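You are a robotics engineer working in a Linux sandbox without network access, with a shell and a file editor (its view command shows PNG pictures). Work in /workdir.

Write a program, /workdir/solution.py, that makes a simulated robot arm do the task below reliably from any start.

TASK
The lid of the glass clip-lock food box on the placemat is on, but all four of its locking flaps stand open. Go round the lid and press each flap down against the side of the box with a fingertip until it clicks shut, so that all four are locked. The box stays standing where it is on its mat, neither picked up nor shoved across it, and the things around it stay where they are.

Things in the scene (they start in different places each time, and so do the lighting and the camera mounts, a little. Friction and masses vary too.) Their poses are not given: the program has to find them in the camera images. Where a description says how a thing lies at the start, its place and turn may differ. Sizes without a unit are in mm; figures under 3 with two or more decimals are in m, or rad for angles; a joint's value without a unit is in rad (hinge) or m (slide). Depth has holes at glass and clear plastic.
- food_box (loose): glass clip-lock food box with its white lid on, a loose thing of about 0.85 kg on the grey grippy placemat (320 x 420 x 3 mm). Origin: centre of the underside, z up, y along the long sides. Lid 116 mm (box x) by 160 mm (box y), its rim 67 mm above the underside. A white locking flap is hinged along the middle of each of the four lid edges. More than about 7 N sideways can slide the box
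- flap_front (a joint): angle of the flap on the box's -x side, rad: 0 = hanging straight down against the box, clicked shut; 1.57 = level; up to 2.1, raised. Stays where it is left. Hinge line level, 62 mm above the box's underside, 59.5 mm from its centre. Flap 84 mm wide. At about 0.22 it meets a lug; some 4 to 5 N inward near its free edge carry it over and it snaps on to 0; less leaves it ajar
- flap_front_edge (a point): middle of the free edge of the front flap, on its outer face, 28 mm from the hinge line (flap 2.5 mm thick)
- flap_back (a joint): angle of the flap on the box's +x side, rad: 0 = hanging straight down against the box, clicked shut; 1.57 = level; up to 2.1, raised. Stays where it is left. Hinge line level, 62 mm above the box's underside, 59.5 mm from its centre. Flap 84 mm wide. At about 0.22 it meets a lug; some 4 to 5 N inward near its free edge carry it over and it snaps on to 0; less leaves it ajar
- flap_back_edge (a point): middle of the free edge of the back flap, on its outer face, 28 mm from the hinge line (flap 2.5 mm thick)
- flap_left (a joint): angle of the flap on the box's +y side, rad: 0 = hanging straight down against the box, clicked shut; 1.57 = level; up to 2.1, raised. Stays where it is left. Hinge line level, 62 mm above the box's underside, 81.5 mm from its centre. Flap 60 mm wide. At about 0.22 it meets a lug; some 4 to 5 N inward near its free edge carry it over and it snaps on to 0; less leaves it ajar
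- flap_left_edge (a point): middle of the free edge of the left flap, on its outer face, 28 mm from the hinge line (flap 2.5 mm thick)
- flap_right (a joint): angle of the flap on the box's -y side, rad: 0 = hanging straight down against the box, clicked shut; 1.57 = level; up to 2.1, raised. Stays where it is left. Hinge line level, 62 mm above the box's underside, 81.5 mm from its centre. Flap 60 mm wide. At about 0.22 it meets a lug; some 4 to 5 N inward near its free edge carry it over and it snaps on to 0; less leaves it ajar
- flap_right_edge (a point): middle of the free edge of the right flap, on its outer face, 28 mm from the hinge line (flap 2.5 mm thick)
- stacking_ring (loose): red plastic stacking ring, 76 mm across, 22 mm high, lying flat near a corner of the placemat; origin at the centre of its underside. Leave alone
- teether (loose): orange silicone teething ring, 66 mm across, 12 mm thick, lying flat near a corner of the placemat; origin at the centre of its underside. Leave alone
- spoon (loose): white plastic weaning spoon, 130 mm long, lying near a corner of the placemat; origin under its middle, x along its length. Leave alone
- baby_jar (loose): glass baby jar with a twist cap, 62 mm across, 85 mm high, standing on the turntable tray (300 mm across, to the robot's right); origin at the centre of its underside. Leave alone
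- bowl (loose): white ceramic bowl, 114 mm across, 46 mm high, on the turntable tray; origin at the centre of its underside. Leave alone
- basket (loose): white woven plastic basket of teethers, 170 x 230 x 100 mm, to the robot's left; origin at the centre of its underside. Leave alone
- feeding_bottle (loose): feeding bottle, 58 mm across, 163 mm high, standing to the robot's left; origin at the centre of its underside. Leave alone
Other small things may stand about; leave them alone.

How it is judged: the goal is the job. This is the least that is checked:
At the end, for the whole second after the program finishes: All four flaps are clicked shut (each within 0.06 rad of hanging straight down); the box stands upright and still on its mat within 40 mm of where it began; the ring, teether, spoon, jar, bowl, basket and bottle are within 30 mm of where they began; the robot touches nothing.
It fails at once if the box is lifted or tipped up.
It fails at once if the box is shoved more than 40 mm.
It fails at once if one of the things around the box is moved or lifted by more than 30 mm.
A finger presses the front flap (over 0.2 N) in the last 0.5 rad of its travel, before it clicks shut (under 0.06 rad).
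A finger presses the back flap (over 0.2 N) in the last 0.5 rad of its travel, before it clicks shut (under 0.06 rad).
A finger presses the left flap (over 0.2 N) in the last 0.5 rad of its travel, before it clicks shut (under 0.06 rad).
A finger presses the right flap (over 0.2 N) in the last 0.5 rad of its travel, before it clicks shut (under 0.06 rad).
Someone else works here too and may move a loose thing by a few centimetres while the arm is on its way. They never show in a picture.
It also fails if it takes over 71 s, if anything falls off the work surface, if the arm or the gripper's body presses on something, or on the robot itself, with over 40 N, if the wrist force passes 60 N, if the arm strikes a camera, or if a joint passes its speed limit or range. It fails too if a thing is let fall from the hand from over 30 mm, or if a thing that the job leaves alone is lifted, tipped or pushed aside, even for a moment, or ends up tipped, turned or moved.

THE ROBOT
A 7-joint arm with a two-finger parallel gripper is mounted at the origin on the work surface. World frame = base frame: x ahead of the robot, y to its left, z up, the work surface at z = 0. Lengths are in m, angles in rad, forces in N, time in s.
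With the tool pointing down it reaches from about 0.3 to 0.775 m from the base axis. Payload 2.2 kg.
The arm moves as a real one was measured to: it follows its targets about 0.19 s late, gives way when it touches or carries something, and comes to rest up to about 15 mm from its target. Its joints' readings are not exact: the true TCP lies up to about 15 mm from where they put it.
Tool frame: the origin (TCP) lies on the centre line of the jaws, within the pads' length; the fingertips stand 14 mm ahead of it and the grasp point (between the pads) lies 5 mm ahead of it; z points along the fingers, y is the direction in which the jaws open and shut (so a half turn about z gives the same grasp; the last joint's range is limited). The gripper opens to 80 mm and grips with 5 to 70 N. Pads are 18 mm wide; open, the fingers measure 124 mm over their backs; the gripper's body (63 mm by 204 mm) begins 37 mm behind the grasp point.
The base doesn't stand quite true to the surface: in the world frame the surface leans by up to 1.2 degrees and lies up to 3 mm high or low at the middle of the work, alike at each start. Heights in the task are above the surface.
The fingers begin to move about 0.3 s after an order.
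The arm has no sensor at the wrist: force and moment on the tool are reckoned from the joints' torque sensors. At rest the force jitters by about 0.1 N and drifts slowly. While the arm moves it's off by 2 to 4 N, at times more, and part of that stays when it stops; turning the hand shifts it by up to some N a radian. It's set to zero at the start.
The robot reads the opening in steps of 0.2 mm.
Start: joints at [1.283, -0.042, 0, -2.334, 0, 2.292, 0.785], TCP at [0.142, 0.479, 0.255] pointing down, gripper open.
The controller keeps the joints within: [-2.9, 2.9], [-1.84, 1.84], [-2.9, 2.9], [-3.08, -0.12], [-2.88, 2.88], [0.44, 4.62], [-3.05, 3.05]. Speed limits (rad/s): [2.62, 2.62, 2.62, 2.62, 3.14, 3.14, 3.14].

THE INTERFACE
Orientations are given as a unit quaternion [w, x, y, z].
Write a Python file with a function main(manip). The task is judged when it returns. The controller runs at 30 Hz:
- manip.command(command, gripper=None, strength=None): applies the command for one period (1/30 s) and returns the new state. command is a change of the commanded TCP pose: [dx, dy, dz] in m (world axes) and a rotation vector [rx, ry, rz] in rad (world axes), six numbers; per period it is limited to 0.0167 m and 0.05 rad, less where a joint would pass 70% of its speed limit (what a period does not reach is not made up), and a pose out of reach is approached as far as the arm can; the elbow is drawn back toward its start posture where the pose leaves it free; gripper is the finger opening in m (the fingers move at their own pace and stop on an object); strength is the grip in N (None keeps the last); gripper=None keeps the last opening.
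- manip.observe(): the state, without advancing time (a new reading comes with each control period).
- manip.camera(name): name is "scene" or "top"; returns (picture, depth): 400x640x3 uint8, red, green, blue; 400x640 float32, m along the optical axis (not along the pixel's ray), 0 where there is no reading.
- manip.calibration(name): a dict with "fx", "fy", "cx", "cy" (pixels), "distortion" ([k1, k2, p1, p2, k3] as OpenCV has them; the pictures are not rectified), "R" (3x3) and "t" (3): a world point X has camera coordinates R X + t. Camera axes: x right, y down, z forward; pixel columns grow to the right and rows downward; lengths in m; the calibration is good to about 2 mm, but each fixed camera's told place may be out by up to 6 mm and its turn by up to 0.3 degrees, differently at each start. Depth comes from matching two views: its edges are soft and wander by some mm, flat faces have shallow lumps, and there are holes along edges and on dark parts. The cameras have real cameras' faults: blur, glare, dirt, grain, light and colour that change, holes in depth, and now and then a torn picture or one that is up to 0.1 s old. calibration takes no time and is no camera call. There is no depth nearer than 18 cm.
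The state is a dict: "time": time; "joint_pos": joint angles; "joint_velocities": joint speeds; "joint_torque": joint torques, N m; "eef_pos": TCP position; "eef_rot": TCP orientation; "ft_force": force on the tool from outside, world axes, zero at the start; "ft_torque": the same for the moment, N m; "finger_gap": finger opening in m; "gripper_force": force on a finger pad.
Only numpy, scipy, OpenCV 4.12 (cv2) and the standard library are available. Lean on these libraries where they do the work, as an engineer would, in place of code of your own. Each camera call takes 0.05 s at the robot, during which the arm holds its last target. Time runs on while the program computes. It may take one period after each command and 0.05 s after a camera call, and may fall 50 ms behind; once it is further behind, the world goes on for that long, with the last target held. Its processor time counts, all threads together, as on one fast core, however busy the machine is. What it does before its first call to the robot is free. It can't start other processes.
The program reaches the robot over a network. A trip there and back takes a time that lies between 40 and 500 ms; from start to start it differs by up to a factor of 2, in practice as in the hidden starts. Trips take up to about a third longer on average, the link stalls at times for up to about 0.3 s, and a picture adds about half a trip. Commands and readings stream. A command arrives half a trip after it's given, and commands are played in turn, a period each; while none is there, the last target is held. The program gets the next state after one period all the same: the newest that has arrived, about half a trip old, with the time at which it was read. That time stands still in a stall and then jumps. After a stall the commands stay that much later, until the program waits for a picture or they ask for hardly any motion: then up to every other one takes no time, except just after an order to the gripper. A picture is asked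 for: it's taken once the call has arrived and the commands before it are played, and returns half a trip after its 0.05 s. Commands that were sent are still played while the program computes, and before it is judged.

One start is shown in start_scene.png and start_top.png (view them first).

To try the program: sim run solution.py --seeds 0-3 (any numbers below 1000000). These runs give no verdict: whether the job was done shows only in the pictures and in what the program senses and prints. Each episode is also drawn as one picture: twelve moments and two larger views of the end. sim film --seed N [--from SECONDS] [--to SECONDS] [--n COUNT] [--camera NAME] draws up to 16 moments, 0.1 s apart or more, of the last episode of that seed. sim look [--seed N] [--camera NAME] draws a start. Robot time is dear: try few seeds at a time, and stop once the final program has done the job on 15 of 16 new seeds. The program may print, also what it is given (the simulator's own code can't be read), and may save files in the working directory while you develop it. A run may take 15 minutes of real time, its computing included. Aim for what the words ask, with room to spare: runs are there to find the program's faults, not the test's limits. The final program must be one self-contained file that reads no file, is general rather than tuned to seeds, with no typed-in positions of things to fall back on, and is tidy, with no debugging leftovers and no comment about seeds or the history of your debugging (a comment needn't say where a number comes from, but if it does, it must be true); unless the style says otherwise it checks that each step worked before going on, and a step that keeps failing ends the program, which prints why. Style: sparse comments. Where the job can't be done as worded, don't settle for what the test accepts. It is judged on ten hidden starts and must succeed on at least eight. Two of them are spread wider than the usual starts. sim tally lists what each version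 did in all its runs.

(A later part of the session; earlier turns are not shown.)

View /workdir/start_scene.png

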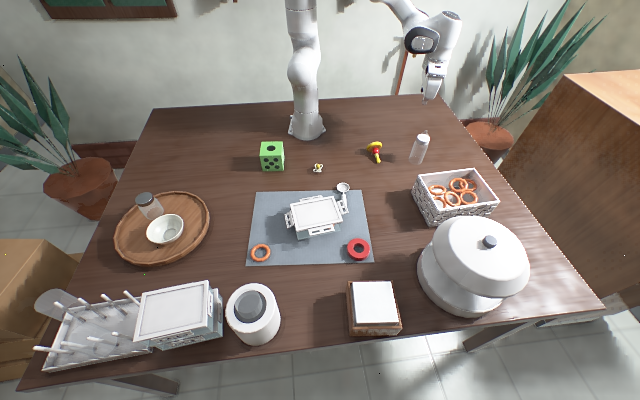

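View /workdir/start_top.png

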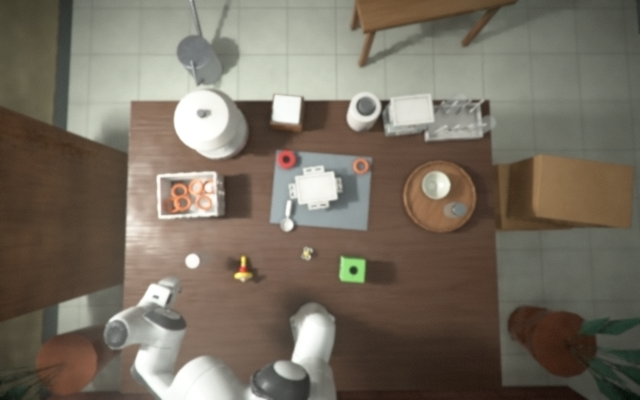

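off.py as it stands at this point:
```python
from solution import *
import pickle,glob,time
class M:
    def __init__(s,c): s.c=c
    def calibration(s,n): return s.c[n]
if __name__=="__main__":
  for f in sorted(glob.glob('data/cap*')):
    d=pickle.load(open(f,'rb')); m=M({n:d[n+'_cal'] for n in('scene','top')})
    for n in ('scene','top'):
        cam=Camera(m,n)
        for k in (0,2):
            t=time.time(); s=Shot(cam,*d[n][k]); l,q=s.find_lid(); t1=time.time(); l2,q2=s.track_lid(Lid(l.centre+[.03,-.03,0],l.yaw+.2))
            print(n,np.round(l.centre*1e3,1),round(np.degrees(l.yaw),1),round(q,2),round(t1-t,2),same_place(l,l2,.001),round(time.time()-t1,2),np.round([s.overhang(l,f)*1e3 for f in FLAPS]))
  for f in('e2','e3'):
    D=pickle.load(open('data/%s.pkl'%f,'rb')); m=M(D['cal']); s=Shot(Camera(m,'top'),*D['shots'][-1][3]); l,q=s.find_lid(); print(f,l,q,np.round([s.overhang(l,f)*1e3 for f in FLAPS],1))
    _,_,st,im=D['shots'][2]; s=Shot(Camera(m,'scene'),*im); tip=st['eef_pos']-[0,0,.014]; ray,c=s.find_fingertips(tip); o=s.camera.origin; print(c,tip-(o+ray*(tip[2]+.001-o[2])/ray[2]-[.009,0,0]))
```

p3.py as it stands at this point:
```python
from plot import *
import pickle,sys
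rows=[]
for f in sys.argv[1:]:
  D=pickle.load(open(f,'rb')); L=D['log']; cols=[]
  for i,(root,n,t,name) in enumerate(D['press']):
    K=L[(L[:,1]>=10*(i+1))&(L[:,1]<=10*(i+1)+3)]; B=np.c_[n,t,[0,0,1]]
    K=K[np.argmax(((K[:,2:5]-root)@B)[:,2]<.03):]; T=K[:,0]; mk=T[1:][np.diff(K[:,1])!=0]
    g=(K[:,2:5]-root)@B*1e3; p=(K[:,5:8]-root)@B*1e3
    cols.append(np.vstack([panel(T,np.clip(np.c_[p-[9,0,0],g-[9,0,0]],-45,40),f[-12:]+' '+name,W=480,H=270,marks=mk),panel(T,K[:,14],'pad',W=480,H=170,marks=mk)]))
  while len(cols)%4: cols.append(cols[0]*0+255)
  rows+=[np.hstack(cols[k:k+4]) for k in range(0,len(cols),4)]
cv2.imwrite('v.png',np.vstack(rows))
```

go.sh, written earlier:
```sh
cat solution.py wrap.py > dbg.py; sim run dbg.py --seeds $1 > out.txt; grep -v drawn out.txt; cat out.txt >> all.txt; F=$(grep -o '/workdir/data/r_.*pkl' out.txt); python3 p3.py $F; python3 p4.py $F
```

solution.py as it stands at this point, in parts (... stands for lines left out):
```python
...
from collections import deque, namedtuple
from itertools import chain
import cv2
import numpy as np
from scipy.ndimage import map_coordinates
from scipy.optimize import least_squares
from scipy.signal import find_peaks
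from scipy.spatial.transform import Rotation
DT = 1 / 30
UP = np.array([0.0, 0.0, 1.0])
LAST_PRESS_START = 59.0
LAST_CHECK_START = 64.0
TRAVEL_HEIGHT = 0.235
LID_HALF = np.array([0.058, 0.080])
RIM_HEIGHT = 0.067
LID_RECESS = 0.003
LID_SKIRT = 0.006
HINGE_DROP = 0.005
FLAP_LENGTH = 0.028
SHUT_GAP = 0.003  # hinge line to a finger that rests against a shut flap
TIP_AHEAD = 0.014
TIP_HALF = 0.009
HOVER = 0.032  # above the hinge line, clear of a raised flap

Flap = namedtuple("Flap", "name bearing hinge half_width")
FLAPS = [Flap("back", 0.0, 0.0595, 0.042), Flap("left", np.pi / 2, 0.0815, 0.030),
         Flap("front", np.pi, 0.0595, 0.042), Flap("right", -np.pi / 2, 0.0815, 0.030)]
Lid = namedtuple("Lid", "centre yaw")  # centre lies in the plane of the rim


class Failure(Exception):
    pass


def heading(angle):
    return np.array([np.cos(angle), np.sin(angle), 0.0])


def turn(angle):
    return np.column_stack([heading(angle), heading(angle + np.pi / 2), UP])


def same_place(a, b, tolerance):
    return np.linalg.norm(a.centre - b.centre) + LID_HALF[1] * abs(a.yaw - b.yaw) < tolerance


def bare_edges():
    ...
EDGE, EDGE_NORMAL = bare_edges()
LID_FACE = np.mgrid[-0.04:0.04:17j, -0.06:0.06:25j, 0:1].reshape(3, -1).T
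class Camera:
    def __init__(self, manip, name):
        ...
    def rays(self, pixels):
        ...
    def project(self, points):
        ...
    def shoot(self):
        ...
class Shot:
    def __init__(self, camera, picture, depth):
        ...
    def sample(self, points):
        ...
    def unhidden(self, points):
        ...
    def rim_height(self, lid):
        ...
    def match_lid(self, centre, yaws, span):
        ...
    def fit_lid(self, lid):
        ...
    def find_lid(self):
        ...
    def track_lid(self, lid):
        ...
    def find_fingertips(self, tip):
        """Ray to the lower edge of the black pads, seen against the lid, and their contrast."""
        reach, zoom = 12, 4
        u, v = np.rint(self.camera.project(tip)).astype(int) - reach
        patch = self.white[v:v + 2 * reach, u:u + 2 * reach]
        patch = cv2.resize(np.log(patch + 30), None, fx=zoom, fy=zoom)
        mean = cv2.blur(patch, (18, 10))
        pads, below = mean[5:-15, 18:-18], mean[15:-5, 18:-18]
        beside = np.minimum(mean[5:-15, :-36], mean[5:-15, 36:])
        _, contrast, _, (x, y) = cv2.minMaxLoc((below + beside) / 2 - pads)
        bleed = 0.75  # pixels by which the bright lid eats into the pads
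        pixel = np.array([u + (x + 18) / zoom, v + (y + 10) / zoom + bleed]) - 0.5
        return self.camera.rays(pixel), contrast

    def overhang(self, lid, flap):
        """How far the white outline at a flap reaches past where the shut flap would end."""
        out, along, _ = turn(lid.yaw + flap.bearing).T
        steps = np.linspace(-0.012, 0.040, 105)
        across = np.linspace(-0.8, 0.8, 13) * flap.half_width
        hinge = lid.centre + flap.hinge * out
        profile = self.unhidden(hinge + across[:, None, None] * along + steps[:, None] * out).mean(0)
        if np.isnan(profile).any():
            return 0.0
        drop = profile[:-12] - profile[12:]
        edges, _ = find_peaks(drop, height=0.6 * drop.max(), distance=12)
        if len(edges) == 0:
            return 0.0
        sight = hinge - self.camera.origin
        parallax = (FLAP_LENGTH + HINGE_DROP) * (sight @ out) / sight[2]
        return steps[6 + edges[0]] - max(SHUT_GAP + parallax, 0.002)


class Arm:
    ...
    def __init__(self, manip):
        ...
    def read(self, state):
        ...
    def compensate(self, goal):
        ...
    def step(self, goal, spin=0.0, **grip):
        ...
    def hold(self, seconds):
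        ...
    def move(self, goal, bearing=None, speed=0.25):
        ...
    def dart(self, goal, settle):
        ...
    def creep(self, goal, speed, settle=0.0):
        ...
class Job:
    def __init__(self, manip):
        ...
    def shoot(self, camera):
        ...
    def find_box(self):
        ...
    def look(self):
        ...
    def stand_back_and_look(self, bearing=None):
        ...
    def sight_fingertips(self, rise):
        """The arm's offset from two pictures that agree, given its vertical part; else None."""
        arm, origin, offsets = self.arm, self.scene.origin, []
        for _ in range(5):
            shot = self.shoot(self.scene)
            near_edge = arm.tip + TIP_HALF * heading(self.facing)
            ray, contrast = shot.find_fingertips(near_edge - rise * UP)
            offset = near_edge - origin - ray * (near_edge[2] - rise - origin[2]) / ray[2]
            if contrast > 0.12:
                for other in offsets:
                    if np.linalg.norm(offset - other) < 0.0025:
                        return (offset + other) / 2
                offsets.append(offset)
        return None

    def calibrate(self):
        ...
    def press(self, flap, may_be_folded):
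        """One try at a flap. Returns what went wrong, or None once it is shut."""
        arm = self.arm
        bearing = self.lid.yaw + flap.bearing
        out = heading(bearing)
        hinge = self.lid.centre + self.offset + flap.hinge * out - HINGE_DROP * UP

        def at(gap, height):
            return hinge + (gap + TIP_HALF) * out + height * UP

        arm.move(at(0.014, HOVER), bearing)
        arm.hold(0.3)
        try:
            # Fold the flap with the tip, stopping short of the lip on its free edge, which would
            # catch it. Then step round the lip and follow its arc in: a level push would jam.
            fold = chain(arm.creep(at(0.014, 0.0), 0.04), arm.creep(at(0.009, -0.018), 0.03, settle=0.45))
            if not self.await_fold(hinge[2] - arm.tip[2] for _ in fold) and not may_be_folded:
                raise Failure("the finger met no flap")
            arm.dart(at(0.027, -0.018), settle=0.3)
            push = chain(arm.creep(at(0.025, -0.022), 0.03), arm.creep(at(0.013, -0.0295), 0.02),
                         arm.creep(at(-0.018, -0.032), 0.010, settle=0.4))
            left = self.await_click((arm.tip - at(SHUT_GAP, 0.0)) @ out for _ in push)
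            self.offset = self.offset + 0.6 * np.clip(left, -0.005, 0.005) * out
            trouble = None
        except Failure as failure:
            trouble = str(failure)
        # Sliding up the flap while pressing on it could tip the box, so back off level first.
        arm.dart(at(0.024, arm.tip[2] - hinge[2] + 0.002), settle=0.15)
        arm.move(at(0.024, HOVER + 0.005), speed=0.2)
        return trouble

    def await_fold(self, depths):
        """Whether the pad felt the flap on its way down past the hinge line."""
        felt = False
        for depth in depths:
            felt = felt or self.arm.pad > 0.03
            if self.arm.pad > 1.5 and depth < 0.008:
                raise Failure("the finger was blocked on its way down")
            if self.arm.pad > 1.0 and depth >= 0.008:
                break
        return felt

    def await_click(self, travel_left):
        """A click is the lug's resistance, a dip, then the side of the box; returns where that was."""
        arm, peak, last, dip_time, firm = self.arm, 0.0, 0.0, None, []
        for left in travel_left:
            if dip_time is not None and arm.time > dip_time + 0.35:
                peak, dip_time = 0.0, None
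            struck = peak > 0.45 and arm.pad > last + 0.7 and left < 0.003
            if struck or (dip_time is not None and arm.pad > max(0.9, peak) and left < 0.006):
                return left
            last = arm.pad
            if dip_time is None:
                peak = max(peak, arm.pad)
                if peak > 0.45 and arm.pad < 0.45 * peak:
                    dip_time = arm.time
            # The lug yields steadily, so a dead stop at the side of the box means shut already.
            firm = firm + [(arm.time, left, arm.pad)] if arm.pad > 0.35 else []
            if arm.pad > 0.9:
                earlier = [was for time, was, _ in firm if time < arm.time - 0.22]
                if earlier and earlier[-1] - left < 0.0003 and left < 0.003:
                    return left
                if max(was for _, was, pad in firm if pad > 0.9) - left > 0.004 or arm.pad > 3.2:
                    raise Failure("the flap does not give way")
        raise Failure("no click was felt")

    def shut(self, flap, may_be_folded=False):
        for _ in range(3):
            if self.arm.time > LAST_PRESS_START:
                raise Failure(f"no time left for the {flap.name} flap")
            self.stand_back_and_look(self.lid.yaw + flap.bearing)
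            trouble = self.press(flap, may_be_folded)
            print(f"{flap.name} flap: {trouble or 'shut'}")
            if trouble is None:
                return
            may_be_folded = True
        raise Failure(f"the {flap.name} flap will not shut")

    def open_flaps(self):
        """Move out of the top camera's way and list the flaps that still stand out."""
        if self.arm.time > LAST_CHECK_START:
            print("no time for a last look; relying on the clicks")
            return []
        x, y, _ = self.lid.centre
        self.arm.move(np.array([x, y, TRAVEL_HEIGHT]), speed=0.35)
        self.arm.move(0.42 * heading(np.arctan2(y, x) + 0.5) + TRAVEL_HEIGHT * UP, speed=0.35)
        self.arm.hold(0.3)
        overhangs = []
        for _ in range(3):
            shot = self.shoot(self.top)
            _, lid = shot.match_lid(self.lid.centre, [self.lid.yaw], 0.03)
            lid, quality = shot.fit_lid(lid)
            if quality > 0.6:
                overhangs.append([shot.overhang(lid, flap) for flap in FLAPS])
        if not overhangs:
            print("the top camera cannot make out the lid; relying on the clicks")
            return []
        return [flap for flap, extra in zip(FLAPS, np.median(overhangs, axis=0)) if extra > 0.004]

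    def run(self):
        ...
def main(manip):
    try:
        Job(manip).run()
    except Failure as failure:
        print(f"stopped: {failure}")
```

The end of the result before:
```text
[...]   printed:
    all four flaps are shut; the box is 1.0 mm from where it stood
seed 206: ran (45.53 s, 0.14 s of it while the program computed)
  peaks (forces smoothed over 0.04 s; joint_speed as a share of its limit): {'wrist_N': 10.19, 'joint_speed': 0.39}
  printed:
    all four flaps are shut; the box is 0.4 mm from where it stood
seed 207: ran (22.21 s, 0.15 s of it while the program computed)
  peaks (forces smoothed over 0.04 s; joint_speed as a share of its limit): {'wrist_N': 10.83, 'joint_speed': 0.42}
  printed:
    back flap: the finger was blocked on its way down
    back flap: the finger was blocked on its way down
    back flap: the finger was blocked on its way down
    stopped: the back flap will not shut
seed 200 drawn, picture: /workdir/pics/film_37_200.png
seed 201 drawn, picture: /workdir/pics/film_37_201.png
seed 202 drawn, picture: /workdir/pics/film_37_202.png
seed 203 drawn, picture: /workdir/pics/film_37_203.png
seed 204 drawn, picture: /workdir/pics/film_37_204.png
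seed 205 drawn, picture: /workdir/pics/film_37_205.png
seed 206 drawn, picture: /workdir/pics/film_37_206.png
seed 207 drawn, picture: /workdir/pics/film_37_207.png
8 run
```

```bash
cd /workdir; sh go.sh 200,207;  python3 p6.py $(grep -o '/workdir/data/r_.*pkl' out.txt)
```

View /workdir/v.png

View /workdir/w.png

```text
seed 200: ran (21.18 s)
  peaks (forces smoothed over 0.04 s; joint_speed as a share of its limit): {'wrist_N': 9.46, 'joint_speed': 0.36}
  printed:
    found [524.2 126.6  70.9] 40.6
    9.3 left [524.3 126.5  70.9] 40.6 off [15.3 -2.2  4.3]
    left flap: the finger was blocked on its way down
    13.0 left [524.4 126.3  70.9] 40.7 off [15.3 -2.2  4.3]
    left flap: the finger was blocked on its way down
    16.8 left [524.8 126.1  70.9] 40.5 off [15.3 -2.2  4.3]
    left flap: the finger was blocked on its way down
    stopped: the left flap will not shut
    /workdir/data/r_190501.pkl
seed 207: ran (22.42 s, 0.07 s of it while the program computed)
  peaks (forces smoothed over 0.04 s; joint_speed as a share of its limit): {'wrist_N': 10.74, 'joint_speed': 0.42}
  printed:
    found [540.   14.1  73.9] 135.2
    10.2 back [540.   14.2  73.9] 135.2 off [21.3 -0.5  1.3]
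    back flap: the finger was blocked on its way down
    13.9 back [540.2  14.2  73.9] 135.3 off [21.3 -0.5  1.3]
    back flap: the finger was blocked on its way down
    17.8 back [540.   14.2  73.9] 135.2 off [21.3 -0.5  1.3]
    back flap: the finger was blocked on its way down
    stopped: the back flap will not shut
    /workdir/data/r_501751.pkl
2 run
Traceback (most recent call last):
  File "/workdir/p6.py", line 10, in <module>
    x=np.linalg.lstsq(np.array(A),np.array(b),rcond=None)[0]
      ~~~~~~~~~~~~~~~^^^^^^^^^^^^^^^^^^^^^^^^^^^^^^^^^^^^
numpy.linalg.LinAlgError: 1-dimensional array given. Array must be two-dimensional
```

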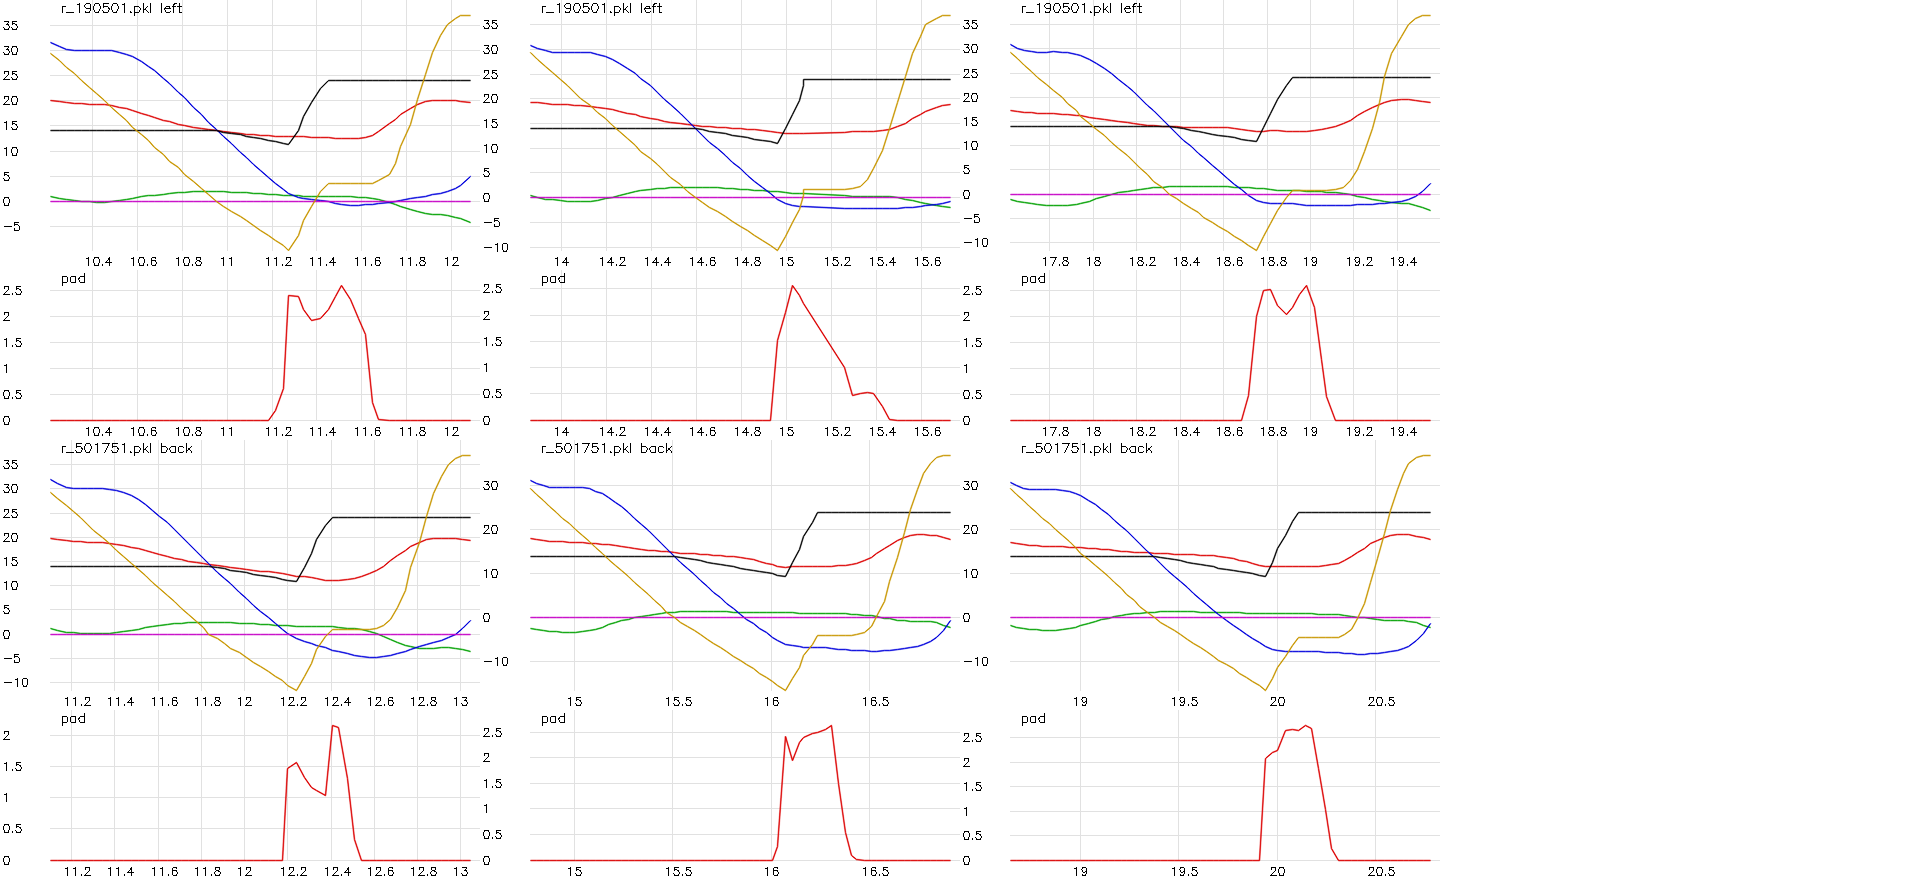

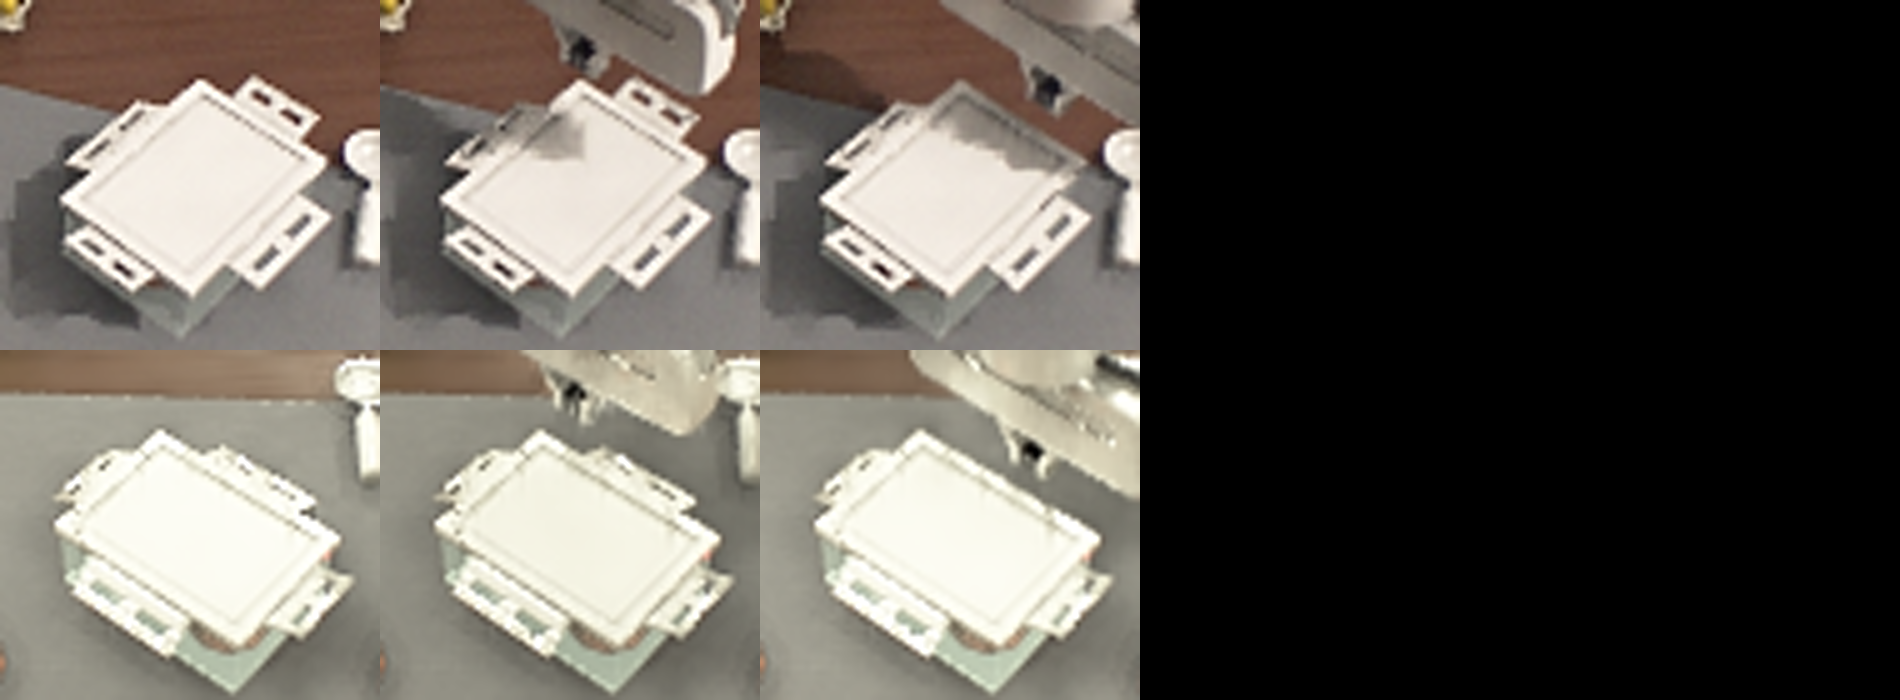

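```bash
cd /workdir; cat > p10.py <<'E'
from off import *
import sys
ims=[]
def cases(files):
  for f in files:
    D=pickle.load(open(f,'rb')); m=M(D['cal']); L=D['log']; cam=Camera(m,'scene')
    t0=L[L[:,1]==10][0,0]; lid=D['looks'][0]
    K=L[L[:,0]<t0]; ztouch=K[np.argmax(K[:,14]>.1),7]; rise=ztouch+.003-lid.centre[2]
    sight=cam.origin-lid.centre; h=heading(np.arctan2(sight[1],sight[0])); A=[];b=[];c=[]
    for i,(root,n,t,name) in enumerate(D['press']):
        K=L[L[:,1]==10*(i+1)+1]
        if not len(K) or i>3: continue
        j=np.flatnonzero(np.diff(K[:,14])>.5); 
        if not len(j): continue
        fl=[q for q in FLAPS if q.name==name][0]
        A.append(n[:2]); b.append((K[j[-1]+1,5:8]-D['looks'][i].centre)@n-fl.hinge-.012)
    off=np.r_[np.linalg.lstsq(np.array(A),np.array(b),rcond=None)[0],rise] if len(A)==4 else None
    for n,tag,s,im in D['shots']:
        tip=s['eef_pos']+Rotation.from_quat(np.roll(s['eef_rot'],-1)).apply([0,0,.014])
        if s['time']<t0 and tip[2]<ztouch+.035: yield f,cam,im,tip+.009*h,rise,off
if __name__=="__main__":
  seen=set()
  for f,cam,im,e,rise,off in cases([f for f in sorted(glob.glob('data/r_*')) if '363603' not in f and '260244' not in f]):
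    sh=Shot(cam,*im); ray,c=sh.find_fingertips(e-rise*UP); P=cam.origin+ray*(e[2]-rise-cam.origin[2])/ray[2]
    print(f[-10:],np.round((e-P)[:2]*1e3,1),None if off is None else np.round((e-P-off)[:2]*1e3,1),round(c,2))
    if f in seen and off is not None: continue
    seen.add(f); p=cam.project(P); u,v=cam.project(e-rise*UP).astype(int); I=cv2.resize(im[0][v-16:v+10,u-13:u+13,::-1],None,fx=12,fy=12,interpolation=cv2.INTER_NEAREST)
    for q,col in [(p,(0,0,255))]+([] if off is None else [(cam.project(e-off),(0,200,0))]): cv2.circle(I,tuple(((q-[u-13,v-16]+.5)*12).astype(int)),3,col,-1)
    cv2.putText(I,f[-10:],(2,12),0,.45,(255,0,0)); ims.append(I)
  while len(ims)%6: ims.append(ims[0]*0)
  cv2.imwrite('x.png',np.vstack([np.hstack(ims[k:k+6]) for k in range(0,len(ims),6)]))
E
python3 p10.py
```

View /workdir/x.png

```text
178909.pkl [ 8.6 -3.8] [ 0.1 -0.7] 1.24
178909.pkl [ 8.4 -3.3] [-0.2 -0.1] 1.28
190501.pkl [15.1 -2.9] None 0.68
190501.pkl [15.5 -1.6] None 0.64
214277.pkl [8.1 3.3] [0.7 1. ] 0.9
214277.pkl [7.2 3.4] [-0.2  1. ] 0.86
296187.pkl [ 8.3 -1.2] [ 0.6 -0.5] 0.94
296187.pkl [ 7.3 -2.1] [-0.3 -1.3] 1.03
_31187.pkl [2.6 0. ] [-0.2 -1.8] 0.35
_31187.pkl [3.9 0.3] [ 1.1 -1.5] 0.36
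313850.pkl [5.3 2.1] [0.1 0.5] 1.18
313850.pkl [4.7 2.2] [-0.5  0.6] 1.25
373085.pkl [11.2  2.3] [1.2 1.3] 0.74
373085.pkl [10.4  2.5] [0.5 1.4] 0.84
422826.pkl [12.4  0. ] [ 1.6 -0.1] 0.84
422826.pkl [12.6 -0.1] [ 1.8 -0.3] 0.84
425427.pkl [14.5  6.3] [0.7 1.4] 0.82
425427.pkl [14.6  6.4] [0.8 1.6] 0.83
425427.pkl [17.7  7.9] [3.9 3.1] 0.69
501751.pkl [20.7 -0.5] None 0.98
501751.pkl [23.2 -0.8] None 0.94
501751.pkl [22.  -0.6] None 0.9
526950.pkl [ 5.5 -2.3] [0.8 3.8] 0.87
526950.pkl [ 5.7 -3.7] [1.  2.5] 0.78
600009.pkl [ 5.9 -1.4] [-0.  -0.1] 0.9
600009.pkl [ 5.  -1.4] [-0.9 -0.1] 0.89
663145.pkl [11.2  0.8] [ 1.2 -0.5] 0.9
663145.pkl [10.7  0.8] [ 0.6 -0.5] 0.88
687174.pkl [ 6.1 -0.3] [-0.6  0.1] 0.64
687174.pkl [ 6.6 -0.5] [-0.  -0.1] 0.58
_76011.pkl [ 5.5 -1.8] [-0.   1.5] 1.06
_76011.pkl [ 5.6 -1.6] [0.  1.8] 1.13
_98087.pkl [10.2  1.6] [-2.7 -1.7] 1.08
_98087.pkl [12.7  1.9] [-0.2 -1.4] 1.04
_98087.pkl [12.3  2. ] [-0.5 -1.4] 1.03
```

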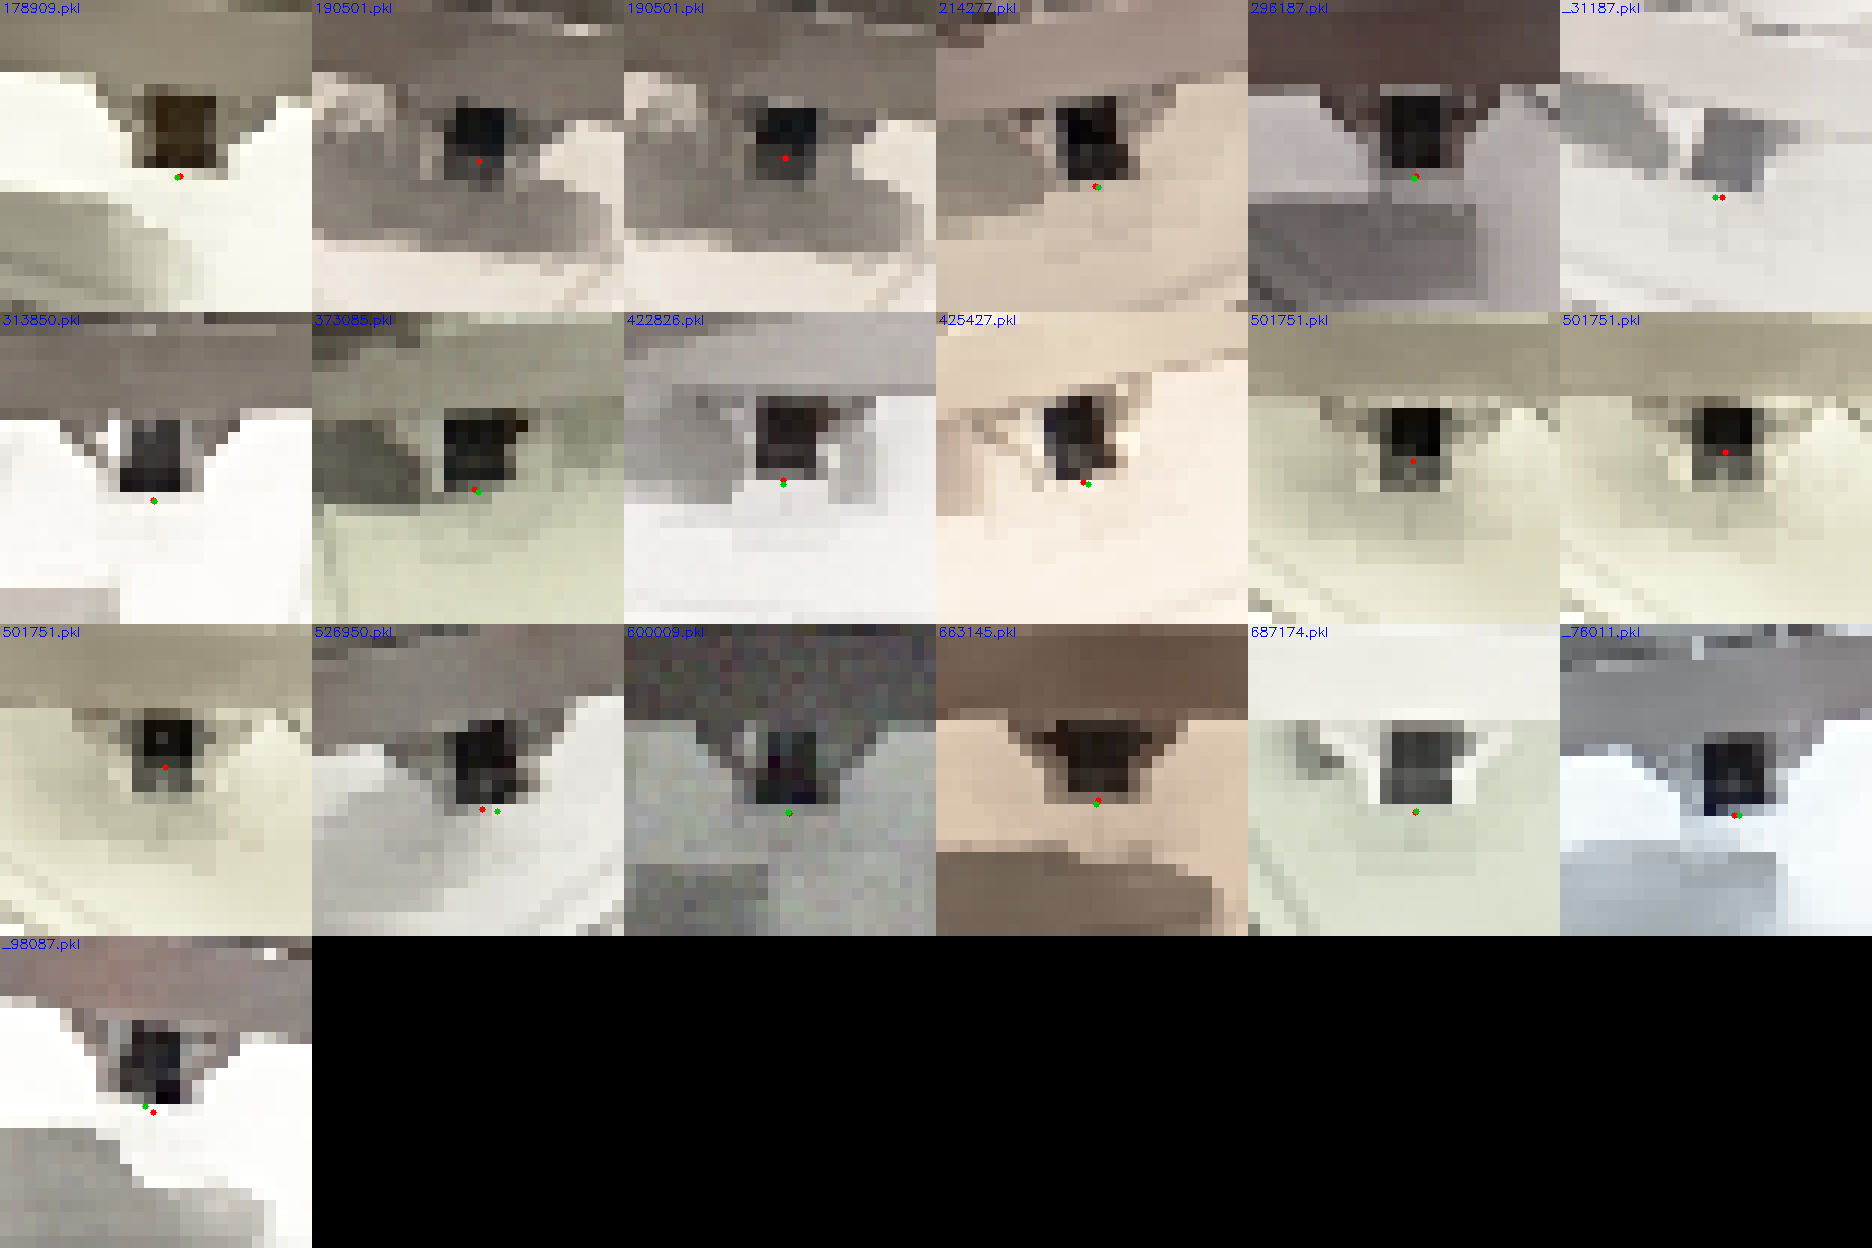

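```bash
cd /workdir; python3 - <<'E'
s=open('solution.py').read()
def rep(a,b):
    global s
    assert s.count(a)==1,a; s=s.replace(a,b)
def between(a,b,new):
    global s
    i=s.index(a); j=s.index(b,i); s=s[:i]+new+s[j:]
between("        reach, zoom = 12, 4","    def overhang",'''        reach, zoom, width, height, border = 14, 4, 20, 26, 8
        u, v = np.rint(self.camera.project(tip)).astype(int) - [reach, reach + 3]
        patch = cv2.resize(self.white[v:v + 2 * reach, u:u + 2 * reach], None, fx=zoom, fy=zoom)
        # The whole dark patch is matched, as side light can put a false edge across its middle.
        template = np.zeros((height + 2 * border, width + 2 * border), np.float32)
        rows, columns = slice(border, -border), slice(border, -border)
        for part, weight in ((template[rows, columns], -1.0), (template[-border:, columns], 0.35),
                             (template[:border, columns], 0.15), (template[rows, :border], 0.25),
                             (template[rows, -border:], 0.25)):
            part[:] = weight / part.size
        _, contrast, _, (x, y) = cv2.minMaxLoc(cv2.matchTemplate(patch, template, cv2.TM_CCORR))
        bleed = 0.6  # pixels by which the bright lid eats into the pads
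        pixel = np.array([u + (x + border + width / 2) / zoom, v + (y + border + height) / zoom + bleed])
        return self.camera.rays(pixel - 0.5), contrast / (patch.mean() + 1)

''')
rep('''class Failure(Exception):
    pass
''','''class Failure(Exception):
    pass


class Miss(Exception):
    """A press that went wrong, and how much further out the next should aim."""

    def __init__(self, reason, further_out):
        super().__init__(reason)
        self.further_out = further_out
''')
rep('Failure("the finger met no flap")','Miss("the finger met no flap", -0.010)')
rep('Failure("the finger was blocked on its way down")','Miss("the finger was blocked on its way down", 0.009)')
rep('Failure("the flap does not give way")','Miss("the flap does not give way", -0.006)')
rep('Failure("no click was felt")','Miss("no click was felt", -0.006)')
rep('''        except Failure as failure:
            trouble = str(failure)
''','''        except Miss as miss:
            trouble = miss
''')
rep("Returns what went wrong, or None once it is shut.","Returns the Miss, or None once it is shut.")
rep("max(0.9, peak) and left < 0.006","max(0.9, peak) and left < 0.009")
rep("0.6 * np.clip(left, -0.005, 0.005)","0.6 * np.clip(left, -0.008, 0.008)")
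between("    def shut(self","    def open_flaps",'''    def shut(self, flap, may_be_folded=False):
        miss = None
        for _ in range(4):
            if self.arm.time > LAST_PRESS_START:
                raise Failure(f"no time left for the {flap.name} flap")
            before, bearing = self.lid, self.lid.yaw + flap.bearing
            self.stand_back_and_look(bearing)
            if miss and same_place(before, self.lid, 0.010):
                self.offset = self.offset + miss.further_out * heading(bearing)
            miss = self.press(flap, may_be_folded or miss is not None)
            print(f"{flap.name} flap: {miss or 'shut'}")
            if miss is None:
                return
        raise Failure(f"the {flap.name} flap will not shut")

''')
rep("contrast > 0.12","contrast > 0.08")
open('solution.py','w').write(s)
E
python3 p10.py
```

View /workdir/x.png

```text
178909.pkl [ 8.2 -3.8] [-0.4 -0.6] 0.65
178909.pkl [ 7.9 -3.2] [-0.6 -0.1] 0.67
190501.pkl [4.8 0.9] None 0.41
190501.pkl [4.  0.8] None 0.4
214277.pkl [6.7 3.3] [-0.8  0.9] 0.64
214277.pkl [6.7 2.6] [-0.7  0.2] 0.62
296187.pkl [ 6.7 -1.1] [-1.  -0.4] 0.59
296187.pkl [ 5.8 -1.1] [-1.9 -0.3] 0.6
_31187.pkl [ 2.1 -2.3] [-0.7 -4.2] 0.32
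_31187.pkl [ 2.4 -1.9] [-0.4 -3.8] 0.31
313850.pkl [4.8 2.1] [-0.4  0.5] 0.6
313850.pkl [4.2 1.4] [-1.  -0.2] 0.61
373085.pkl [7.7 1.7] [-2.3  0.7] 0.58
373085.pkl [8.9 0.9] [-1.1 -0.1] 0.62
422826.pkl [10.6 -1.5] [-0.3 -1.7] 0.58
422826.pkl [10.9 -0.8] [ 0.  -0.9] 0.58
425427.pkl [14.2  7.1] [0.4 2.3] 0.58
425427.pkl [13.1  7.2] [-0.7  2.4] 0.55
425427.pkl [8.5 7.5] [-5.3  2.6] 0.56
501751.pkl [8.2 1. ] None 0.54
501751.pkl [9.5 0.7] None 0.51
501751.pkl [9.4 0.8] None 0.5
526950.pkl [ 4.9 -4. ] [0.2 2.2] 0.59
526950.pkl [ 4.2 -3.7] [-0.5  2.5] 0.58
600009.pkl [ 5.4 -1.3] [-0.5 -0. ] 0.54
600009.pkl [ 4.5 -2.2] [-1.4 -0.9] 0.53
663145.pkl [8.5 1.1] [-1.6 -0.1] 0.58
663145.pkl [9.2 1.9] [-0.9  0.6] 0.6
687174.pkl [ 6.6 -1.2] [-0.1 -0.7] 0.52
687174.pkl [ 6.1 -1.3] [-0.5 -0.8] 0.53
_76011.pkl [ 3.2 -1.9] [-2.3  1.5] 0.65
_76011.pkl [ 4.2 -2.4] [-1.4  0.9] 0.67
_98087.pkl [9.8 1.7] [-3.1 -1.6] 0.64
_98087.pkl [10.   1.5] [-2.8 -1.9] 0.64
_98087.pkl [10.8  2.2] [-2.1 -1.1] 0.65
```

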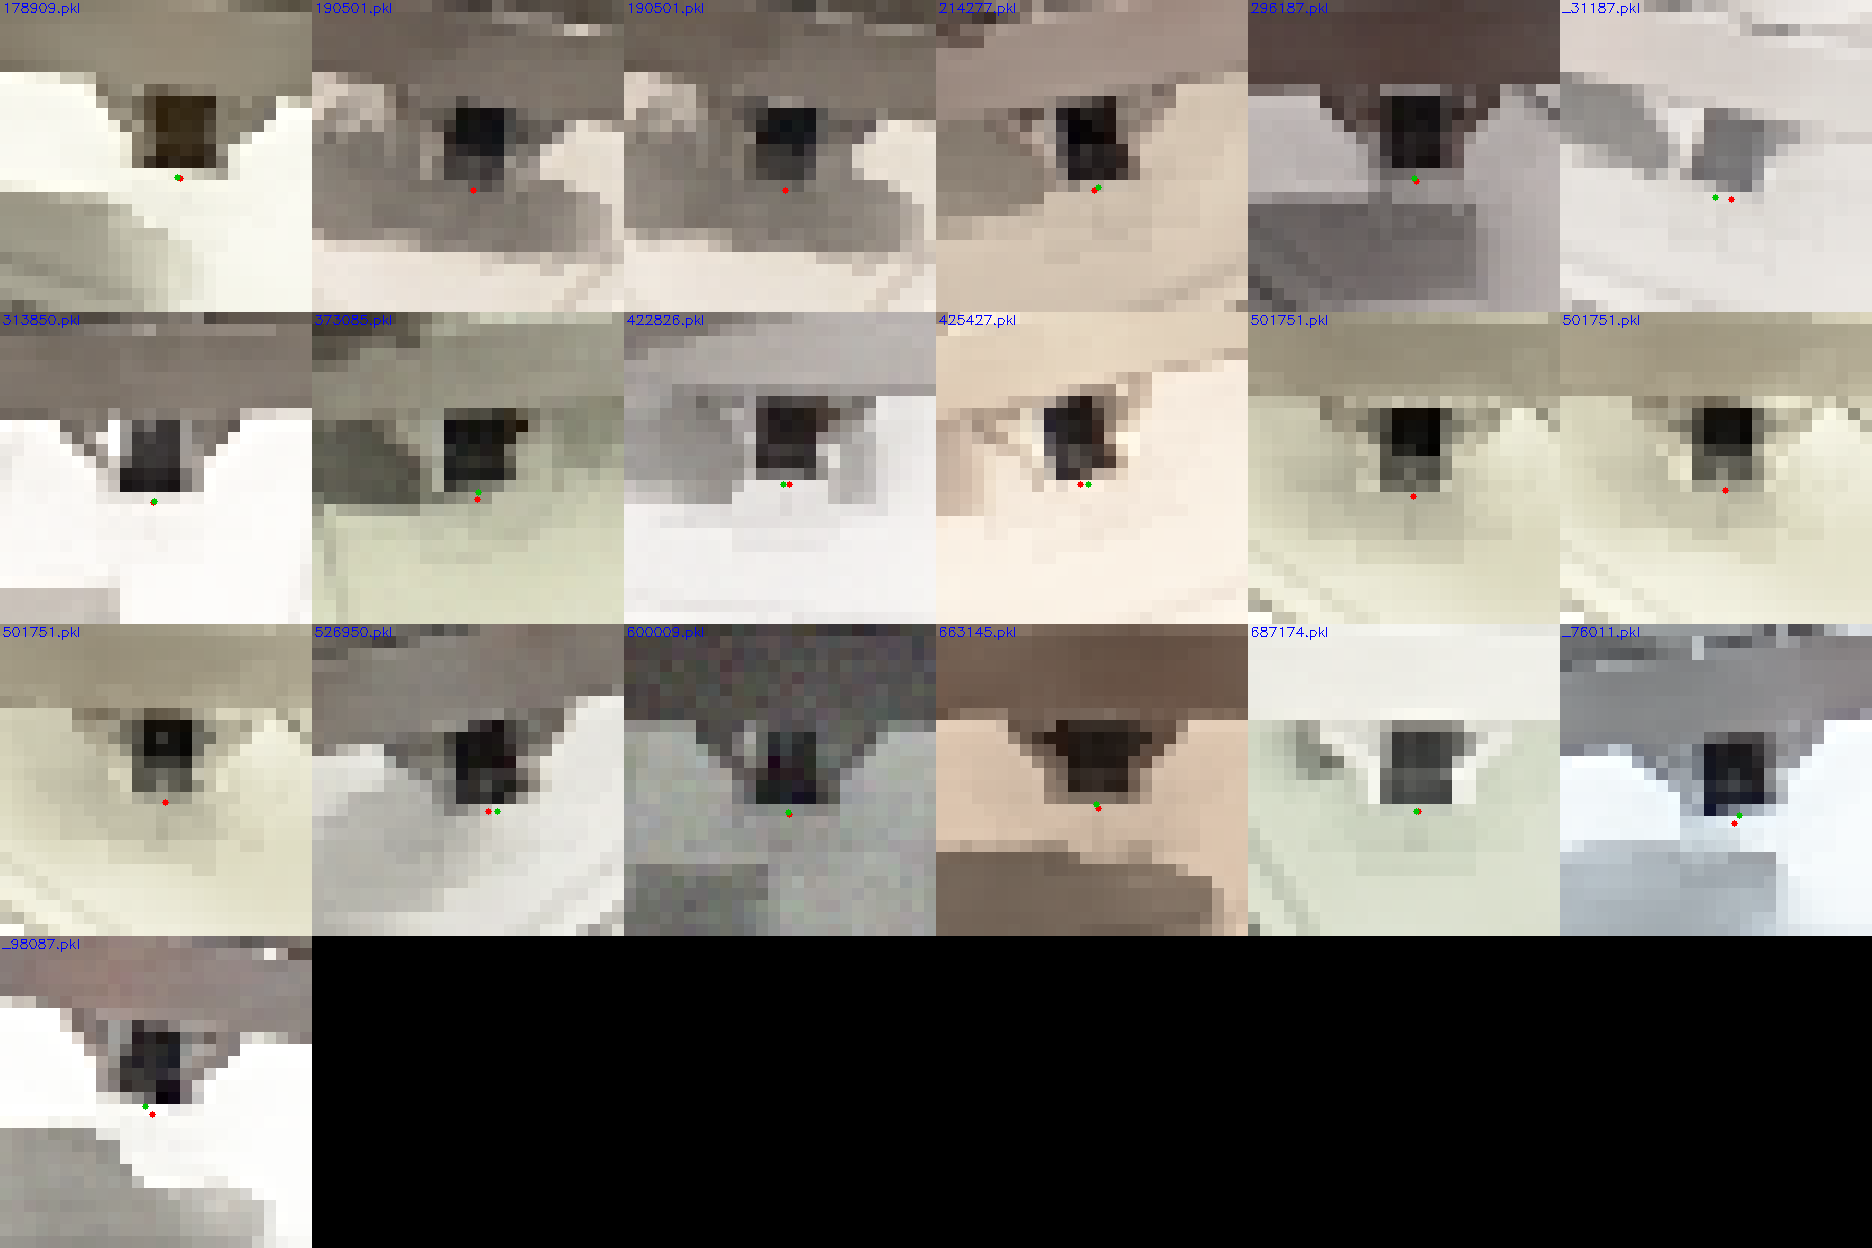

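```bash
cd /workdir; sed -i 's/bleed = 0.6 /bleed = 0.4 /' solution.py; cat solution.py wrap.py > inj.py; cat >> inj.py <<'E'
_c=Job.calibrate
def _cc(self):
    _c(self); d=.013 if self.lid.centre[1]>.07 else -.013; print("sighted",np.round(self.offset*1e3,1),"inject",d); self.offset=self.offset+[d,0,0]
Job.calibrate=_cc
E
sim run inj.py --seeds 200,207 > out.txt; grep -v drawn out.txt; python3 p3.py $(grep -o '/workdir/data/r_.*pkl' out.txt)
```

View /workdir/v.png

```text
seed 200: ran (48.83 s)
  peaks (forces smoothed over 0.04 s; joint_speed as a share of its limit): {'wrist_N': 9.46, 'joint_speed': 0.37}
  printed:
    found [524.2 126.6  70.9] 40.6
    sighted [5.3 0.7 4.3] inject 0.013
    9.3 left [524.3 126.5  70.9] 40.6 off [18.3  0.7  4.3]
    left flap: the finger was blocked on its way down
    13.0 left [524.5 126.3  70.9] 40.7 off [12.4  7.5  4.3]
    left flap: shut
    20.3 right [525.1 126.1  70.9] 40.0 off [10.9  9.2  4.3]
    right flap: shut
    29.4 front [524.7 126.4  70.9] 40.1 off [11.3  8.8  4.3]
    front flap: shut
    36.3 back [524.7 126.3  70.9] 40.2 off [7.8 5.8 4.3]
    back flap: shut
    all four flaps are shut; the box is 1.7 mm from where it stood
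    overhang [-0.5 -1.  -1.5 -0.5]
    /workdir/data/r_190501.pkl
seed 207: ran (47.33 s, 0.07 s of it while the program computed)
  peaks (forces smoothed over 0.04 s; joint_speed as a share of its limit): {'wrist_N': 10.74, 'joint_speed': 0.4}
  printed:
    found [540.   14.1  73.9] 135.2
    sighted [9.7 0.7 1.3] inject -0.013
    10.0 back [540.   14.1  73.9] 135.2 off [-3.3  0.7  1.3]
    back flap: shut
    18.5 front [540.2  14.   73.9] 135.0 off [ 0.  -2.6  1.3]
    front flap: shut
    26.9 left [539.7  14.5  73.9] 134.7 off [ 2.  -4.5  1.3]
    left flap: shut
    35.9 right [539.8  14.6  73.9] 134.5 off [ 5.4 -1.1  1.3]
    right flap: shut
    all four flaps are shut; the box is 1.6 mm from where it stood
    overhang [ 0.1 -1.5  0.5  0. ]
    /workdir/data/r_501751.pkl
2 run
```

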